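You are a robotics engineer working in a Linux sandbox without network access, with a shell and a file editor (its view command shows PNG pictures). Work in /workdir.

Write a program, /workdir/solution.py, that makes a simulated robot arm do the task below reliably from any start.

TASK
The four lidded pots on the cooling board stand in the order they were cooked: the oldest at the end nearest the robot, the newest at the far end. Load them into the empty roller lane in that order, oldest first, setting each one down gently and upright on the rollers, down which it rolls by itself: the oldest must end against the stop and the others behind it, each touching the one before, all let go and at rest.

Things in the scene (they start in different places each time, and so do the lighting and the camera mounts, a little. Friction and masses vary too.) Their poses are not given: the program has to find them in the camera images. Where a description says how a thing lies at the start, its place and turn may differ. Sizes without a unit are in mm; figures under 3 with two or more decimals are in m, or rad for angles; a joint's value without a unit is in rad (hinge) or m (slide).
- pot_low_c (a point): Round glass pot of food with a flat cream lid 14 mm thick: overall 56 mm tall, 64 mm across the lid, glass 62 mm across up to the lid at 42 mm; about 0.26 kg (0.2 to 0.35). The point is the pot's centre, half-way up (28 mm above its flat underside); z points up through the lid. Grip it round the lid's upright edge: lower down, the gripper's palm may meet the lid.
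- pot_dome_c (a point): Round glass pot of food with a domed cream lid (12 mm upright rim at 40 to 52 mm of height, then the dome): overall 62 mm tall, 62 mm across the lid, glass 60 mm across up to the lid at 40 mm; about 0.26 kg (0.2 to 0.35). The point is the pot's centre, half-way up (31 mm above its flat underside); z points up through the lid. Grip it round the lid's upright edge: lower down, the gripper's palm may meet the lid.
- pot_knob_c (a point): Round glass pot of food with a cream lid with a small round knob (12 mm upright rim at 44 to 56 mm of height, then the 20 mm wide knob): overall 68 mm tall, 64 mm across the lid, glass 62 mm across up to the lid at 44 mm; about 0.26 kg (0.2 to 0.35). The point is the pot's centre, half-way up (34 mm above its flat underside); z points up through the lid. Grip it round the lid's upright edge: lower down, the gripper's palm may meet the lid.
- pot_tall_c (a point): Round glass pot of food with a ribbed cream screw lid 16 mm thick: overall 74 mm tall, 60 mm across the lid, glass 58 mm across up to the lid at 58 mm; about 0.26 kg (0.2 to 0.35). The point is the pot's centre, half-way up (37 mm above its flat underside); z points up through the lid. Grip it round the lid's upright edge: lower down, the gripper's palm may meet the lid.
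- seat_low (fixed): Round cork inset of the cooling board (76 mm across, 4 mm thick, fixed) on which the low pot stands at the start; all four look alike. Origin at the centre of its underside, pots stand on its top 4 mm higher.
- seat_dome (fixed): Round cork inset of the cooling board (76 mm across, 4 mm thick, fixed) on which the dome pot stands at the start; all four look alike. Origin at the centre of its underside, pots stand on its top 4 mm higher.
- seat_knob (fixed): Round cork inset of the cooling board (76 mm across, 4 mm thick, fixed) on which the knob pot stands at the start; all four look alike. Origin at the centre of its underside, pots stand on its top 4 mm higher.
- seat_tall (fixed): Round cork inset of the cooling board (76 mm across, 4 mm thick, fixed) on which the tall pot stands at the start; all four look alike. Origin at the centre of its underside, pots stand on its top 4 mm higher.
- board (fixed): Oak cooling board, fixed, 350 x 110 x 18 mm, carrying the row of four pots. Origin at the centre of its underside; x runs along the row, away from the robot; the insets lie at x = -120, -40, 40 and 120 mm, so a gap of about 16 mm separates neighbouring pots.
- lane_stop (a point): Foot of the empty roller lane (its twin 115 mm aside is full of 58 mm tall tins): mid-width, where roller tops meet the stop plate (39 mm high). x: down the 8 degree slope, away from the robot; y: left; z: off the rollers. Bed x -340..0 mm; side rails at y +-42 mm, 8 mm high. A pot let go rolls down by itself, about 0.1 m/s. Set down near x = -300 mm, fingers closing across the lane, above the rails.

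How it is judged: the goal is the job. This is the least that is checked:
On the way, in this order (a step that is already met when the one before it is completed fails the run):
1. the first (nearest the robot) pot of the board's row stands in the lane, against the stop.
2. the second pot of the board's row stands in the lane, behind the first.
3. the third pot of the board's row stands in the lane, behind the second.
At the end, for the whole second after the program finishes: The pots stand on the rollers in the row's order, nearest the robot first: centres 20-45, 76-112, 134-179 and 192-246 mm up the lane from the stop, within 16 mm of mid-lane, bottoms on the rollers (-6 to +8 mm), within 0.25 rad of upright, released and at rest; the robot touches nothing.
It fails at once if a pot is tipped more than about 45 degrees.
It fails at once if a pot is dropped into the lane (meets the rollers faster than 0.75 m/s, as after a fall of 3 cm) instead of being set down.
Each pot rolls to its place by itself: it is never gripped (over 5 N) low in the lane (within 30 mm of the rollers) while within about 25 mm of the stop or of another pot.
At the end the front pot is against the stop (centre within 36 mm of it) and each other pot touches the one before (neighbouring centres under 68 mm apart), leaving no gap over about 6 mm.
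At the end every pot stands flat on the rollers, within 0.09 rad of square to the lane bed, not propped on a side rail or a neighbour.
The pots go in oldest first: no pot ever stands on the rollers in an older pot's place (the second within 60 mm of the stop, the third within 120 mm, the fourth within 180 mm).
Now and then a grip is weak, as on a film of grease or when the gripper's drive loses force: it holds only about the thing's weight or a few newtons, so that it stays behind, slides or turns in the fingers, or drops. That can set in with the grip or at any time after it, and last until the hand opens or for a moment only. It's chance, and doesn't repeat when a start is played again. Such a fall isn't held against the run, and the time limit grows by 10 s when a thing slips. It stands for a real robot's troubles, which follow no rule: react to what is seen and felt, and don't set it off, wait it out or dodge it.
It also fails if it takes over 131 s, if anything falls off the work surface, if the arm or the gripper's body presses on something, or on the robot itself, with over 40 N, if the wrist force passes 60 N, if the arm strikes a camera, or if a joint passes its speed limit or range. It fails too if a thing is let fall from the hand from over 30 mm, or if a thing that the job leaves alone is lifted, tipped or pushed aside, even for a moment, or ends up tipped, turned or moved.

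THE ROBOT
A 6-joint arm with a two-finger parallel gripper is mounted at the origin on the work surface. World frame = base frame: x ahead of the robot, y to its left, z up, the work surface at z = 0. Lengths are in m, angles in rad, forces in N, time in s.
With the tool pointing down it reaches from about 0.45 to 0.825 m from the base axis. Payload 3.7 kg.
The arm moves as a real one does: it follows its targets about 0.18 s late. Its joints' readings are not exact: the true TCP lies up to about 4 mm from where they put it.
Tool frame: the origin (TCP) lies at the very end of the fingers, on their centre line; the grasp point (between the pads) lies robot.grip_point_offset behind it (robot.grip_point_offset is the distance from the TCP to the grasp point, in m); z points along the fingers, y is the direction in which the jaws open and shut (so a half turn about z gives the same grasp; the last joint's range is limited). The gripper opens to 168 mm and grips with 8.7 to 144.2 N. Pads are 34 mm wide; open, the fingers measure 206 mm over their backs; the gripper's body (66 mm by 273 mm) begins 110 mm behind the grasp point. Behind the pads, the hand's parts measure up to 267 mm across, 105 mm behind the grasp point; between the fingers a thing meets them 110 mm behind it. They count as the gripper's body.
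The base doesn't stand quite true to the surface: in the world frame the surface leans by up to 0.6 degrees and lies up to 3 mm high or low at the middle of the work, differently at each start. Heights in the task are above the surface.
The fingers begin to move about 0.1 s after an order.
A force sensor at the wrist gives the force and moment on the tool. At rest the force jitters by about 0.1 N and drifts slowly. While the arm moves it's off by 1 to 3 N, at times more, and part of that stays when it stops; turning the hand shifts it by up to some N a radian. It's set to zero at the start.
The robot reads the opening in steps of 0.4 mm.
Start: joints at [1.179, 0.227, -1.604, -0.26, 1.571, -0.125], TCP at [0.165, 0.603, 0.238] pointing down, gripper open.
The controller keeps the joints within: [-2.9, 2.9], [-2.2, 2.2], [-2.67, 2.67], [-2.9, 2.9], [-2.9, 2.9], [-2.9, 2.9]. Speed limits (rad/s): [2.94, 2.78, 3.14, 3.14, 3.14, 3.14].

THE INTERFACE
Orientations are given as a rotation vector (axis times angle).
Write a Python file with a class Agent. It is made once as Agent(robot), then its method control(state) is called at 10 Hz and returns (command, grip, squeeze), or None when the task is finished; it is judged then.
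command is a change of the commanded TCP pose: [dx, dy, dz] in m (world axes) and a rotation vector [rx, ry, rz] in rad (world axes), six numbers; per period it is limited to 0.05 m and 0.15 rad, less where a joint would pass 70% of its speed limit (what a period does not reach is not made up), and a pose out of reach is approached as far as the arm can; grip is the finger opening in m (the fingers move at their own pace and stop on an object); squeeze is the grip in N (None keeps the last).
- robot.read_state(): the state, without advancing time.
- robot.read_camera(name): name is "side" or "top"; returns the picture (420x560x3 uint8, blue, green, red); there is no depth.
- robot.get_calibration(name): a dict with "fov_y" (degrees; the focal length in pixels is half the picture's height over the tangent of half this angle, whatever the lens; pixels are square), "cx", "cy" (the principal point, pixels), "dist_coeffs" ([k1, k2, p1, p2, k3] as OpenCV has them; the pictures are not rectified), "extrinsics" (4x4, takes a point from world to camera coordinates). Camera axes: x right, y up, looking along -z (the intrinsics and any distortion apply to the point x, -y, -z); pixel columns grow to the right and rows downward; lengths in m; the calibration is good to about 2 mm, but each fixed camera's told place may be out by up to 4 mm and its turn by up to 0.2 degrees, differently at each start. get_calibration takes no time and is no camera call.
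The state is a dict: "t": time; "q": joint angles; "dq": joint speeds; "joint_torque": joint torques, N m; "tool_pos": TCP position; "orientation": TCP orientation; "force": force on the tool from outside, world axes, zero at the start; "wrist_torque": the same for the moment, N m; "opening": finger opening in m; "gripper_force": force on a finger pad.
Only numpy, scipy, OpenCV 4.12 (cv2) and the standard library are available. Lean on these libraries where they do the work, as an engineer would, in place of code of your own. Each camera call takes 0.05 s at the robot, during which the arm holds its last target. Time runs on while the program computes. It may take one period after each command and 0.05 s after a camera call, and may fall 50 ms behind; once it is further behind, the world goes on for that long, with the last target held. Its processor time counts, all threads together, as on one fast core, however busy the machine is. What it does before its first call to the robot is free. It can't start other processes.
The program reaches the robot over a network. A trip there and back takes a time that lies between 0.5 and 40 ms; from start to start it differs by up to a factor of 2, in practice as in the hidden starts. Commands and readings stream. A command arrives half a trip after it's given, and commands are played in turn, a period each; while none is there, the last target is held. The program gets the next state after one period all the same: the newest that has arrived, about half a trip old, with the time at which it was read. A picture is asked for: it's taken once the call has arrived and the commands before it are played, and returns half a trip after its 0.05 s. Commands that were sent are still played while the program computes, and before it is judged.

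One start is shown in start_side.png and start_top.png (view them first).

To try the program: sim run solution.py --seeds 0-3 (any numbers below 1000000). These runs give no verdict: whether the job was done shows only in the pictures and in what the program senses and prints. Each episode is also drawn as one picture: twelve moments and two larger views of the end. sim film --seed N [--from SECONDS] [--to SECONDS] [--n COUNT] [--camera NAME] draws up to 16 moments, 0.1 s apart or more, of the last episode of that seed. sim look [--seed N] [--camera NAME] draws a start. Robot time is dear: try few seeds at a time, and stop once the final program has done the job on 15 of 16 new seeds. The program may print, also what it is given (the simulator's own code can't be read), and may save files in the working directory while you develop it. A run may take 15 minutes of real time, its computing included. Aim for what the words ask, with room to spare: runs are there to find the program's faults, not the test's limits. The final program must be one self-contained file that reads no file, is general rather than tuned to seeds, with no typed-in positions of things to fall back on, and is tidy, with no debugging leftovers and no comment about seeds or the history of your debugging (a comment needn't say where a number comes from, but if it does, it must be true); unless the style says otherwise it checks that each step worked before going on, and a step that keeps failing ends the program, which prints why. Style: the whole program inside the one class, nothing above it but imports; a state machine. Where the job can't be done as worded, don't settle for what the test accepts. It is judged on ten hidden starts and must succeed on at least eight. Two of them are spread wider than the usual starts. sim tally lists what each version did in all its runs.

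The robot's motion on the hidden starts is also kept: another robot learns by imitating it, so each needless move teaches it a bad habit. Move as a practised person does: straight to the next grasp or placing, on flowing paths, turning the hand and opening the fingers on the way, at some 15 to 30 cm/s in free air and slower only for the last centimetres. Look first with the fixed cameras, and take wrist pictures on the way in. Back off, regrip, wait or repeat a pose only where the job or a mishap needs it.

View /workdir/start_side.png

View /workdir/start_top.png

```bash
cd /workdir; ls -la; sim --help; sim run --help; sim look --help; nproc; python3 -c "import cv2,scipy;print(cv2.__version__,scipy.__version__)"
```

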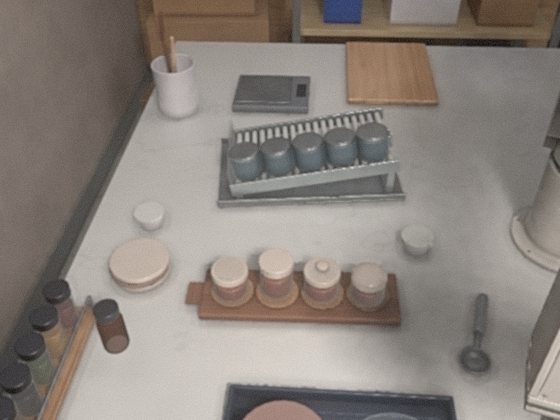

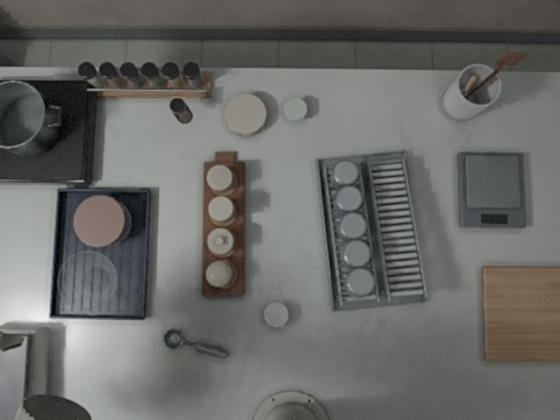

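```text
total 632
drwxr-xr-x  3 agent agent   4096 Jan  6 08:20 .
drwxr-xr-x 23 root  root    4096 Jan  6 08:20 ..
drwxr-xr-x  2 agent agent   4096 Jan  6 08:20 pics
-rw-r--r--  1 agent agent 330128 Jan  1  1970 start_side.png
-rw-r--r--  1 agent agent 299470 Jan  1  1970 start_top.png
usage: sim [-h] {run,look,film,tally} ...

positional arguments:
  {run,look,film,tally}

options:
  -h, --help            show this help message and exit
usage: sim run [-h] [--seeds SEEDS] [--film] program

positional arguments:
  program

options:
  -h, --help     show this help message and exit
  --seeds SEEDS
  --film
usage: sim look [-h] [--seed SEED] [--camera CAMERA]

options:
  -h, --help       show this help message and exit
  --seed SEED
  --camera CAMERA
4
4.12.0 1.16.1
```

```bash
cd /workdir; sim film --help; sim tally; for s in 0 1 2; do sim look --seed $s; done; ls -la pics
```

```text
usage: sim film [-h] [--seed SEED] [--from START] [--to STOP] [--n N]
                [--camera CAMERA]

options:
  -h, --help       show this help message and exit
  --seed SEED
  --from START
  --to STOP
  --n N
  --camera CAMERA
no runs yet
picture: /workdir/pics/look_1.png
picture: /workdir/pics/look_2.png
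picture: /workdir/pics/look_3.png
total 1004
drwxr-xr-x 2 agent agent   4096 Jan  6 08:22 .
drwxr-xr-x 3 agent agent   4096 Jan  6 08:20 ..
-rw-r--r-- 1 agent agent 334956 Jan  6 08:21 look_1.png
-rw-r--r-- 1 agent agent 342421 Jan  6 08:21 look_2.png
-rw-r--r-- 1 agent agent 338702 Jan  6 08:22 look_3.png
```

View /workdir/pics/look_1.png

View /workdir/pics/look_2.png

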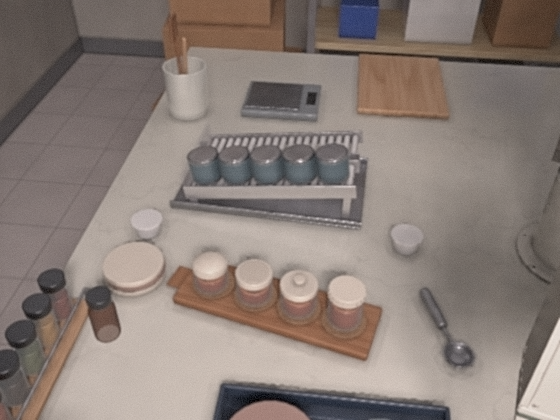

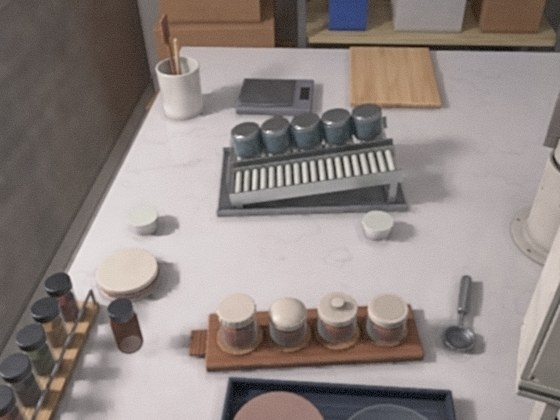

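```bash
cd /workdir; mkdir -p data; cat > cap.py <<'E'
import numpy as np, pickle, os, time
class Agent:
    def __init__(s, robot):
        s.r=robot
    def control(s, st):
        d={'st':st,'off':s.r.grip_point_offset}
        for c in ('top','side'):
            d[c]=[s.r.read_camera(c) for _ in range(3)]
            d['cal_'+c]=s.r.get_calibration(c)
        n=len(os.listdir('/workdir/data'))
        pickle.dump(d,open('/workdir/data/c%02d_%d.pkl'%(n,os.getpid()),'wb'))
        print(n,st,d['off'],d['cal_top'],d['cal_side'],[a for a in dir(s.r) if a[0]!='_'])
        return None
E
time sim run cap.py --seeds 0-1; ls data
```

```text
seed 0: ran (1.84 s)
  peaks (forces smoothed over 0.04 s; joint_speed as a share of its limit): {'wrist_N': 0.02, 'joint_speed': 0.0}
  printed:
    1 {'t': 0.0, 'q': array([ 1.1788983 ,  0.22723389, -1.60495337, -0.25953158,  1.57080231,
           -0.12510632]), 'dq': array([ 6.16625798e-04, -3.32538707e-04, -1.43701432e-03, -7.20607067e-04,
           -9.27909922e-04,  9.51568796e-05]), 'joint_torque': array([-3.13473005e-02, -4.49955084e+01,  3.36102642e+01, -8.80341115e+00,
           -2.33125998e-02,  1.12299555e-02]), 'tool_pos': array([0.16457595, 0.6024472 , 0.23758193]), 'orientation': array([ 2.49641924,  1.90568825, -0.00252852]), 'force': array([0., 0., 0.]), 'wrist_torque': array([-5.36676866e-05, -7.55121496e-04,  4.56780846e-04]), 'gripper_force': 0.0, 'opening': 0.167926} 0.0115 {'fov_y': 48.373151329555846, 'cx': 283.2538864367269, 'cy': 210.0489332330898, 'dist_coeffs': array([-0.02657077,  0.        ,  0.        ,  0.        ,  0.        ]), 'extrinsics': array([[-0.00591649, -0.99997668, -0.00341022,  0.00337326],
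           [ 0.99346703, -0.00626657,  0.11394729, -0.55307797],
           [-0.113966  , -0.00271377,  0.99348094, -1.14521566],
           [ 0.        ,  0.        ,  0.        ,  1.        ]])} {'fov_y': 39.16669404025359, 'cx': 285.88357911615486, 'cy': 206.62200442882292, 'dist_coeffs': array([0.00642196, 0.        , 0.        , 0.        , 0.        ]), 'extrinsics': array([[-0.99381594, -0.11008364,  0.01454211,  0.54696895],
           [ 0.08112242, -0.63037179,  0.77204311, -0.0956997 ],
           [-0.07582238,  0.76844843,  0.63540379, -1.14549006],
           [ 0.        ,  0.        ,  0.        ,  1.        ]])} ['IKError', 'get_calibration', 'grip_point_offset', 'read_camera', 'read_state']
seed 1: ran (1.84 s)
  peaks (forces smoothed over 0.04 s; joint_speed as a share of its limit): {'wrist_N': 0.03, 'joint_speed': 0.0}
  printed:
    0 {'t': 0.0, 'q': array([ 1.17890528,  0.22723209, -1.60495879, -0.25953298,  1.57080935,
           -0.12509829]), 'dq': array([-2.89460314e-04,  9.33517233e-05, -3.21357449e-04,  2.66050988e-04,
            1.33182603e-03,  1.08497643e-03]), 'joint_torque': array([-3.58181624e-01, -4.46930191e+01,  3.37087965e+01, -8.82899318e+00,
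           -1.16133451e-02,  2.60136504e-02]), 'tool_pos': array([0.1645691 , 0.60244772, 0.23758042]), 'orientation': array([ 2.49642417,  1.90568994, -0.00253709]), 'force': array([0., 0., 0.]), 'wrist_torque': array([0.00875229, 0.00583452, 0.00329796]), 'gripper_force': 0.0, 'opening': 0.167926} 0.0115 {'fov_y': 48.373151329555846, 'cx': 283.2538864367269, 'cy': 210.0489332330898, 'dist_coeffs': array([-0.02657077,  0.        ,  0.        ,  0.        ,  0.        ]), 'extrinsics': array([[-2.01315007e-02, -9.99796657e-01, -1.16902355e-03,
             2.37271097e-02],
           [ 9.93163338e-01, -2.01323810e-02,  1.14983786e-01,
            -5.51220067e-01],
           [-1.14983940e-01,  1.15376484e-03,  9.93366681e-01,
            -1.16610046e+00],
           [ 0.00000000e+00,  0.00000000e+00,  0.00000000e+00,
             1.00000000e+00]])} {'fov_y': 39.16669404025359, 'cx': 285.88357911615486, 'cy': 206.62200442882292, 'dist_coeffs': array([0.00642196, 0.        , 0.        , 0.        , 0.        ]), 'extrinsics': array([[-0.9967776 , -0.07969157, -0.00914721,  0.54798947],
           [ 0.04381682, -0.63644926,  0.770073  , -0.06450612],
           [-0.06719006,  0.76719071,  0.6378902 , -1.16907173],
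           [ 0.        ,  0.        ,  0.        ,  1.        ]])} ['IKError', 'get_calibration', 'grip_point_offset', 'read_camera', 'read_state']
2 run
c00_1063.pkl
c01_1064.pkl

real	0m15.909s
user	0m0.069s
sys	0m0.024s
```

```bash
cd /workdir; sed -i 's/print(n,st.*/print(n)/; s/range(3)/range(2)/' cap.py; sim run cap.py --seeds 2-23 | grep -v peaks | tr '\n' ' '; ls data
cat > view.py <<'E'
import pickle,glob,cv2,numpy as np
fs=sorted(glob.glob('data/*.pkl'))
D=[pickle.load(open(f,'rb')) for f in fs]
for c in('top','side'):
  for k in range(0,len(D),12):
    ims=[d[c][0] for d in D[k:k+12]]
    ims=[i[80:370,110:500] if c=='top' else i[70:400,120:480] for i in ims]
    while len(ims)%4: ims.append(ims[0]*0)
    cv2.imwrite(f'm_{c}{k}.png',np.vstack([np.hstack(ims[i:i+4]) for i in range(0,len(ims),4)]))
E
python3 view.py
```

```text
seed 2: ran (1.62 s)   printed:     2 seed 3: ran (1.62 s)   printed:     3 seed 4: ran (1.62 s)   printed:     4 seed 5: ran (1.66 s)   printed:     5 seed 6: ran (1.66 s)   printed:     6 seed 7: ran (1.65 s)   printed:     7 seed 8: ran (1.66 s)   printed:     9 seed 9: ran (1.66 s)   printed:     8 seed 10: ran (1.66 s)   printed:     10 seed 11: ran (1.66 s)   printed:     11 seed 12: ran (1.66 s)   printed:     12 seed 13: ran (1.64 s)   printed:     13 seed 14: ran (1.62 s)   printed:     14 seed 15: ran (1.66 s)   printed:     15 seed 16: ran (1.62 s)   printed:     16 seed 17: ran (1.66 s)   printed:     17 seed 18: ran (1.66 s)   printed:     18 seed 19: ran (1.66 s)   printed:     19 seed 20: ran (1.66 s)   printed:     20 seed 21: ran (1.66 s)   printed:     21 seed 22: ran (1.66 s)   printed:     22 seed 23: ran (1.66 s)   printed:     23 22 run c00_1063.pkl
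c01_1064.pkl
c02_1685.pkl
c03_1684.pkl
c04_1688.pkl
c05_1686.pkl
c06_2142.pkl
c07_2487.pkl
c08_2493.pkl
c09_2490.pkl
c10_2778.pkl
c11_3287.pkl
c12_3290.pkl
c13_3293.pkl
c14_3518.pkl
c15_4087.pkl
c16_4090.pkl
c17_4093.pkl
c18_4305.pkl
c19_4887.pkl
c20_4890.pkl
c21_4893.pkl
c22_5096.pkl
c23_5687.pkl
```

View /workdir/m_top0.png

View /workdir/m_top12.png

View /workdir/m_side0.png

View /workdir/m_side12.png

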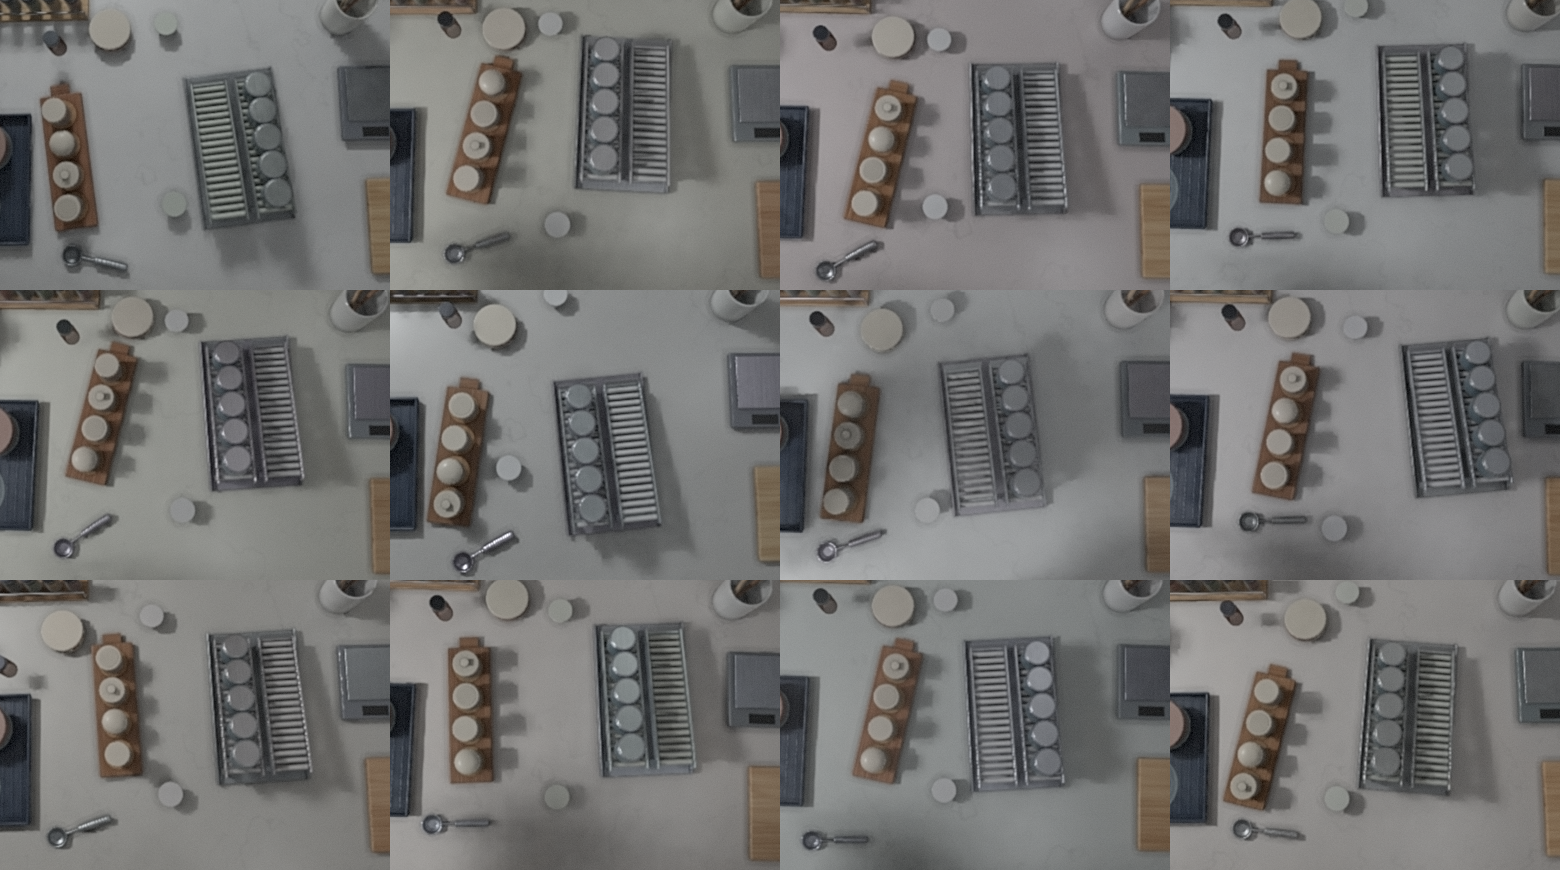

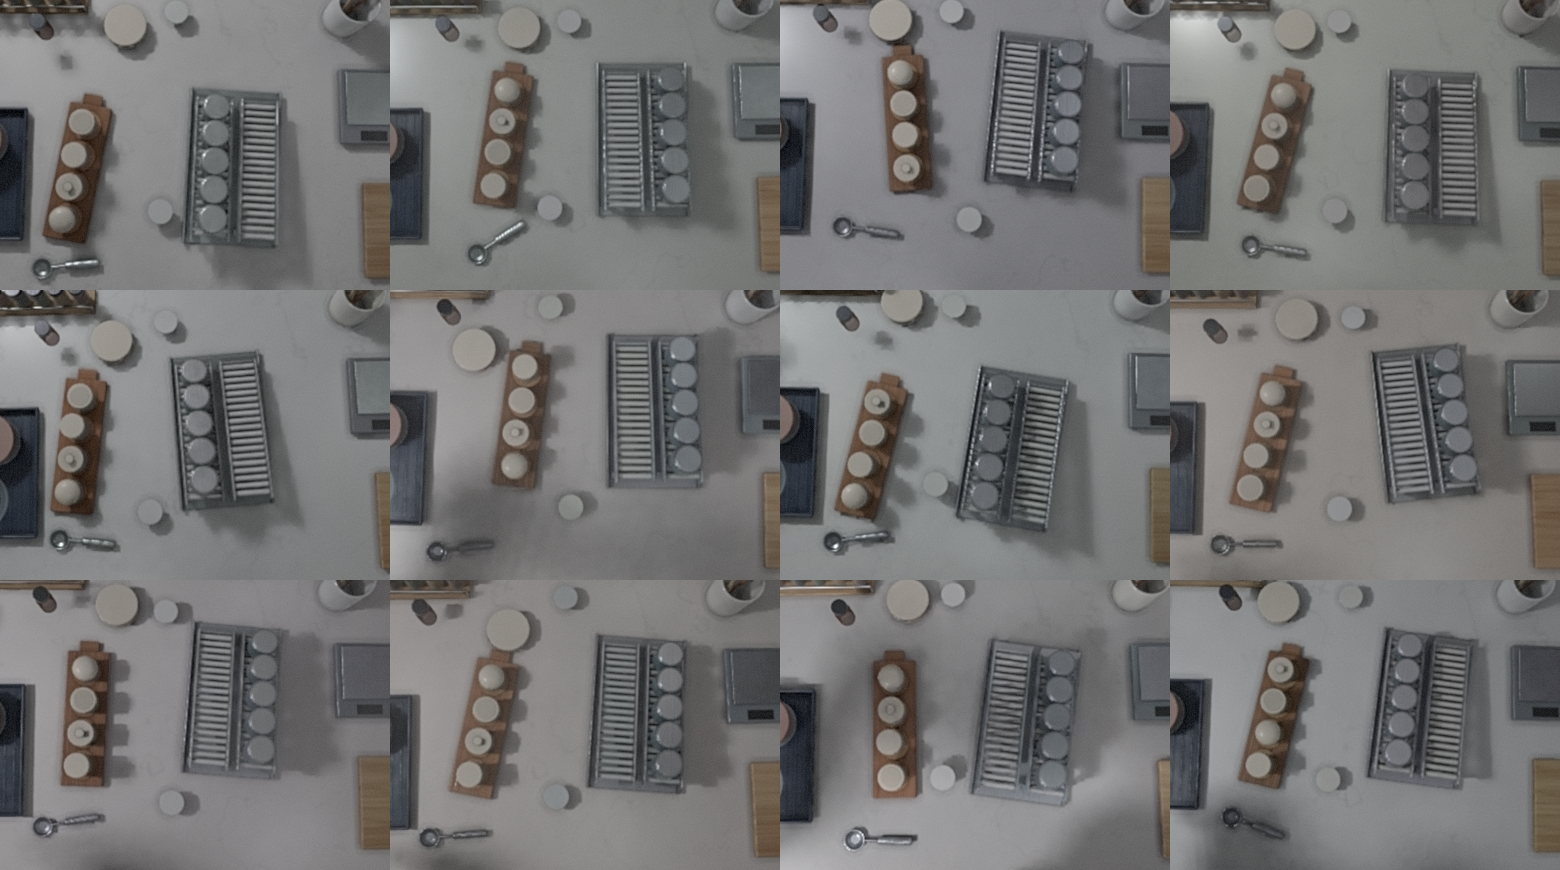

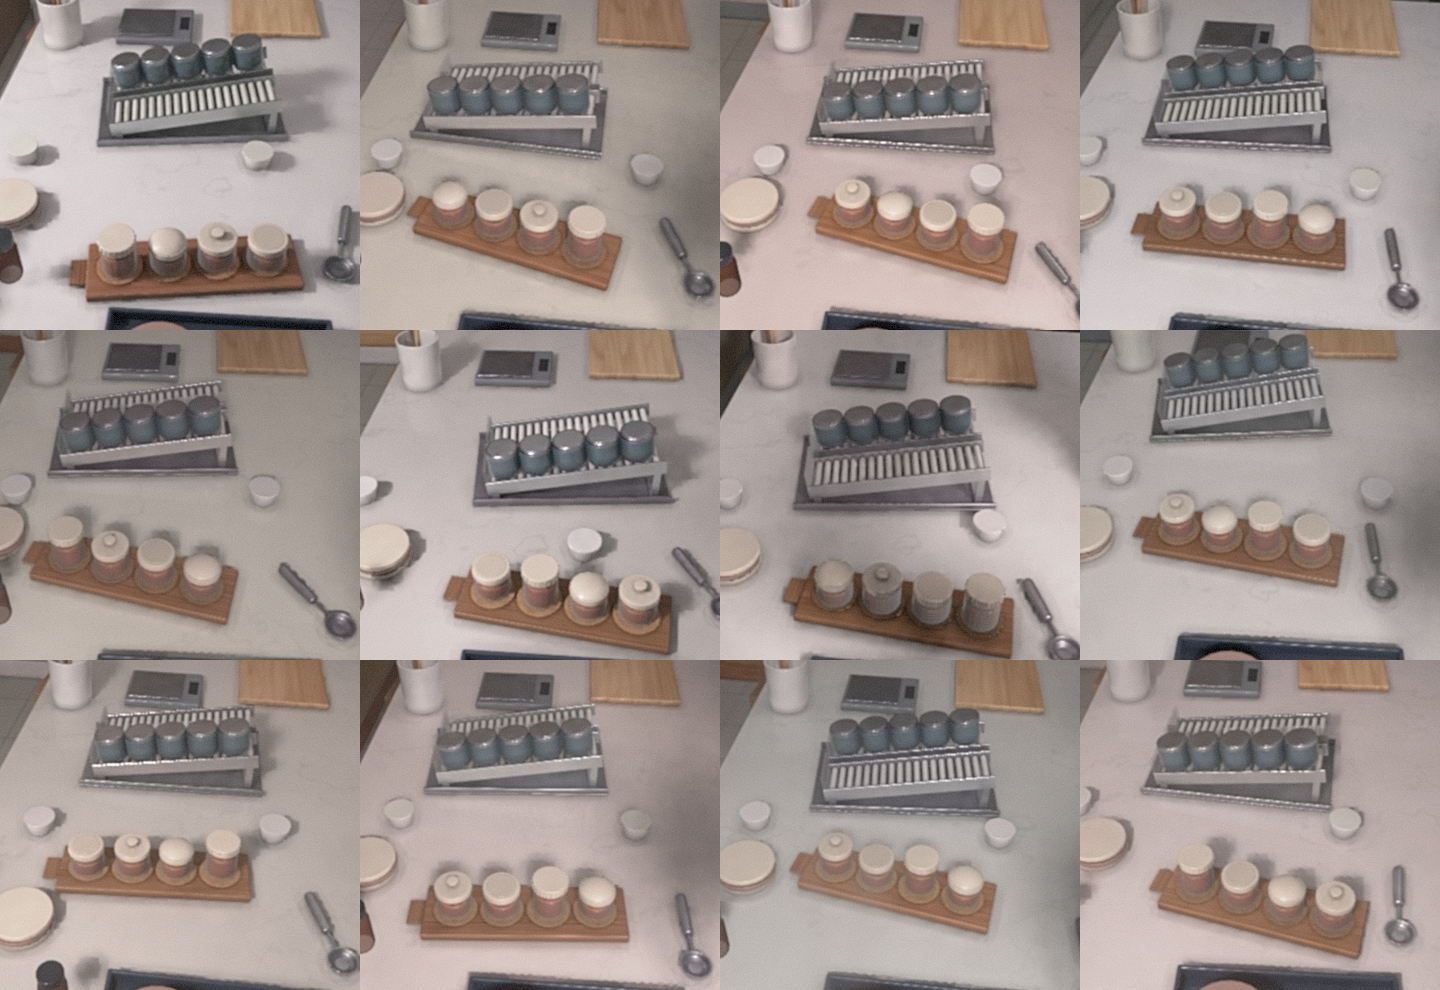

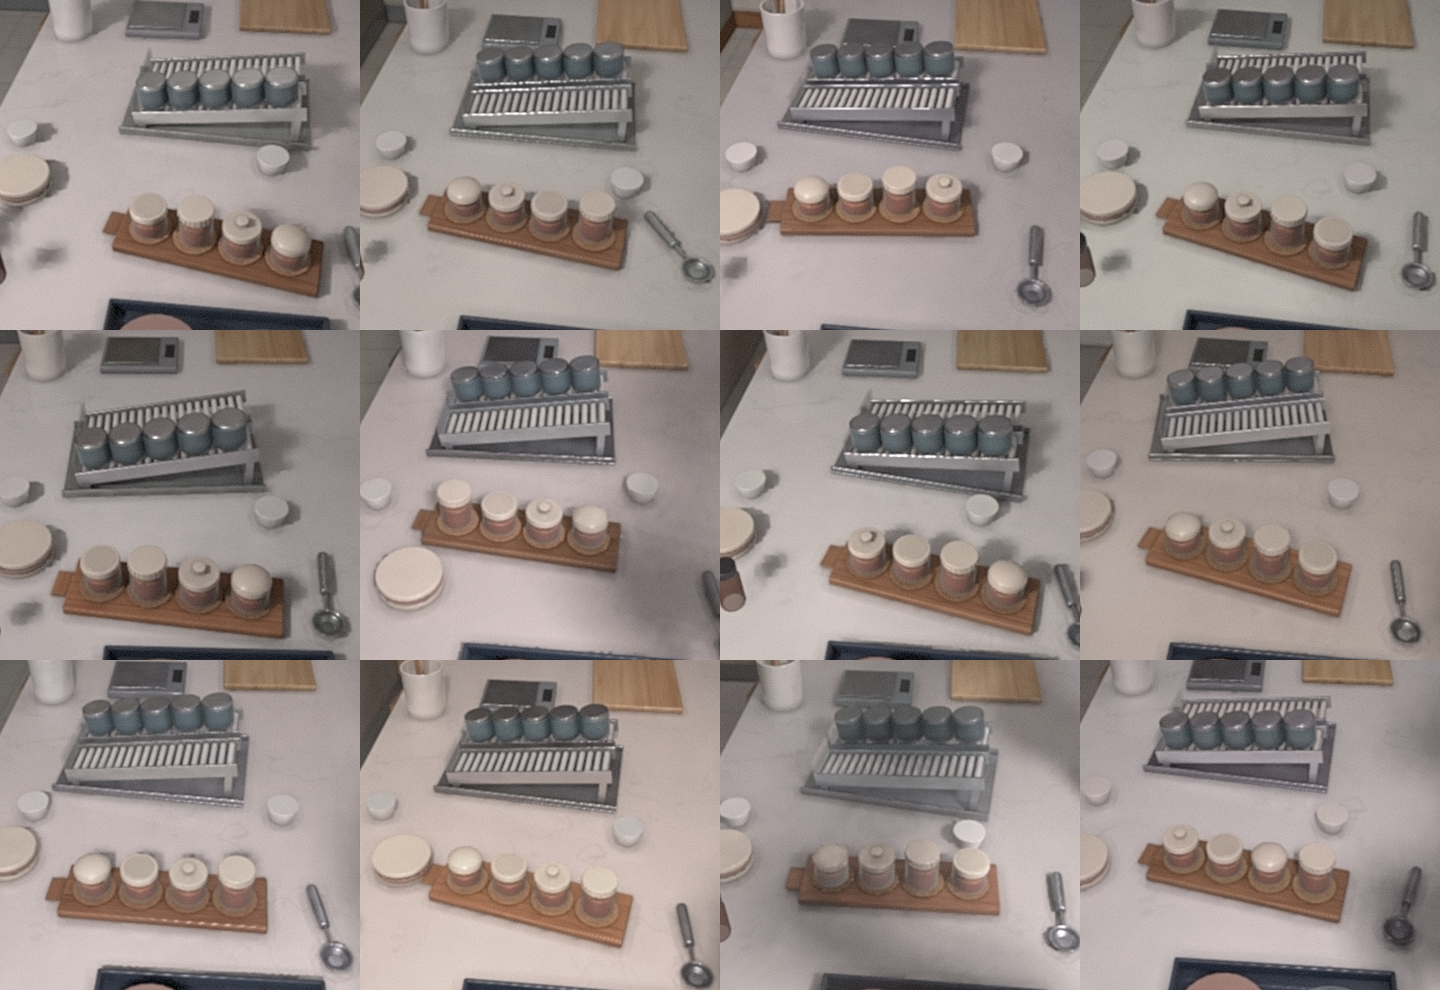

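```bash
cd /workdir; cat > lib.py <<'E'
import pickle,glob,cv2,numpy as np
D=[pickle.load(open(f,'rb')) for f in sorted(glob.glob('data/*.pkl'))]
def cam(cal):
    f=210/np.tan(np.radians(cal['fov_y'])/2)
    K=np.array([[f,0,cal['cx']],[0,f,cal['cy']],[0,0,1]])
    E=np.diag([1,-1,-1.])@cal['extrinsics'][:3]
    return K,np.array(cal['dist_coeffs']),E
def proj(cal,P):
    K,d,E=cam(cal); P=np.asarray(P,float); X=P@E[:,:3].T+E[:,3]
    x=X[...,:2]/X[...,2:]; r=(x**2).sum(-1,keepdims=True)
    return x*(1+d[0]*r)*K[0,0]+K[:2,2]
def ray(cal,uv):
    K,d,E=cam(cal); x=cv2.undistortPoints(np.array(uv,float).reshape(1,1,2),K,d)[0,0]
    return -E[:,:3].T@E[:,3], E[:,:3].T@np.r_[x,1]
def tri(d,a,b):
    o1,r1=ray(d['cal_top'],a);o2,r2=ray(d['cal_side'],b)
    t=np.linalg.lstsq(np.c_[r1,-r2],o2-o1,rcond=None)[0]
    p,q=o1+t[0]*r1,o2+t[1]*r2
    return (p+q)/2,np.linalg.norm(p-q)
def im(d,c): return np.mean(d[c],0).astype(np.float32)
def zoom(d,c,x0,y0,w,h,s,g=1.4):
    i=cv2.resize(im(d,c)[y0:y0+h,x0:x0+w],None,fx=s,fy=s,interpolation=cv2.INTER_CUBIC)
    return np.clip(i*g,0,255).astype(np.uint8)
E
python3 -c "
from lib import *
d=D[0]
for c in('top','side'): print(ray(d['cal_'+c],[280,210]))
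cv2.imwrite('a.png',zoom(d,'top',130,130,300,200,5,1.7))
cv2.imwrite('b.png',zoom(d,'side',170,90,280,290,5,1.2))
"
```

View /workdir/a.png

View /workdir/b.png

```text
(array([0.4138464 , 0.01397032, 1.22177445]), array([ 0.11522798,  0.00580195, -0.99334651]))
(array([0.47050008, 0.89951625, 0.8004264 ]), array([ 0.07687444, -0.76275427, -0.64220584]))
```

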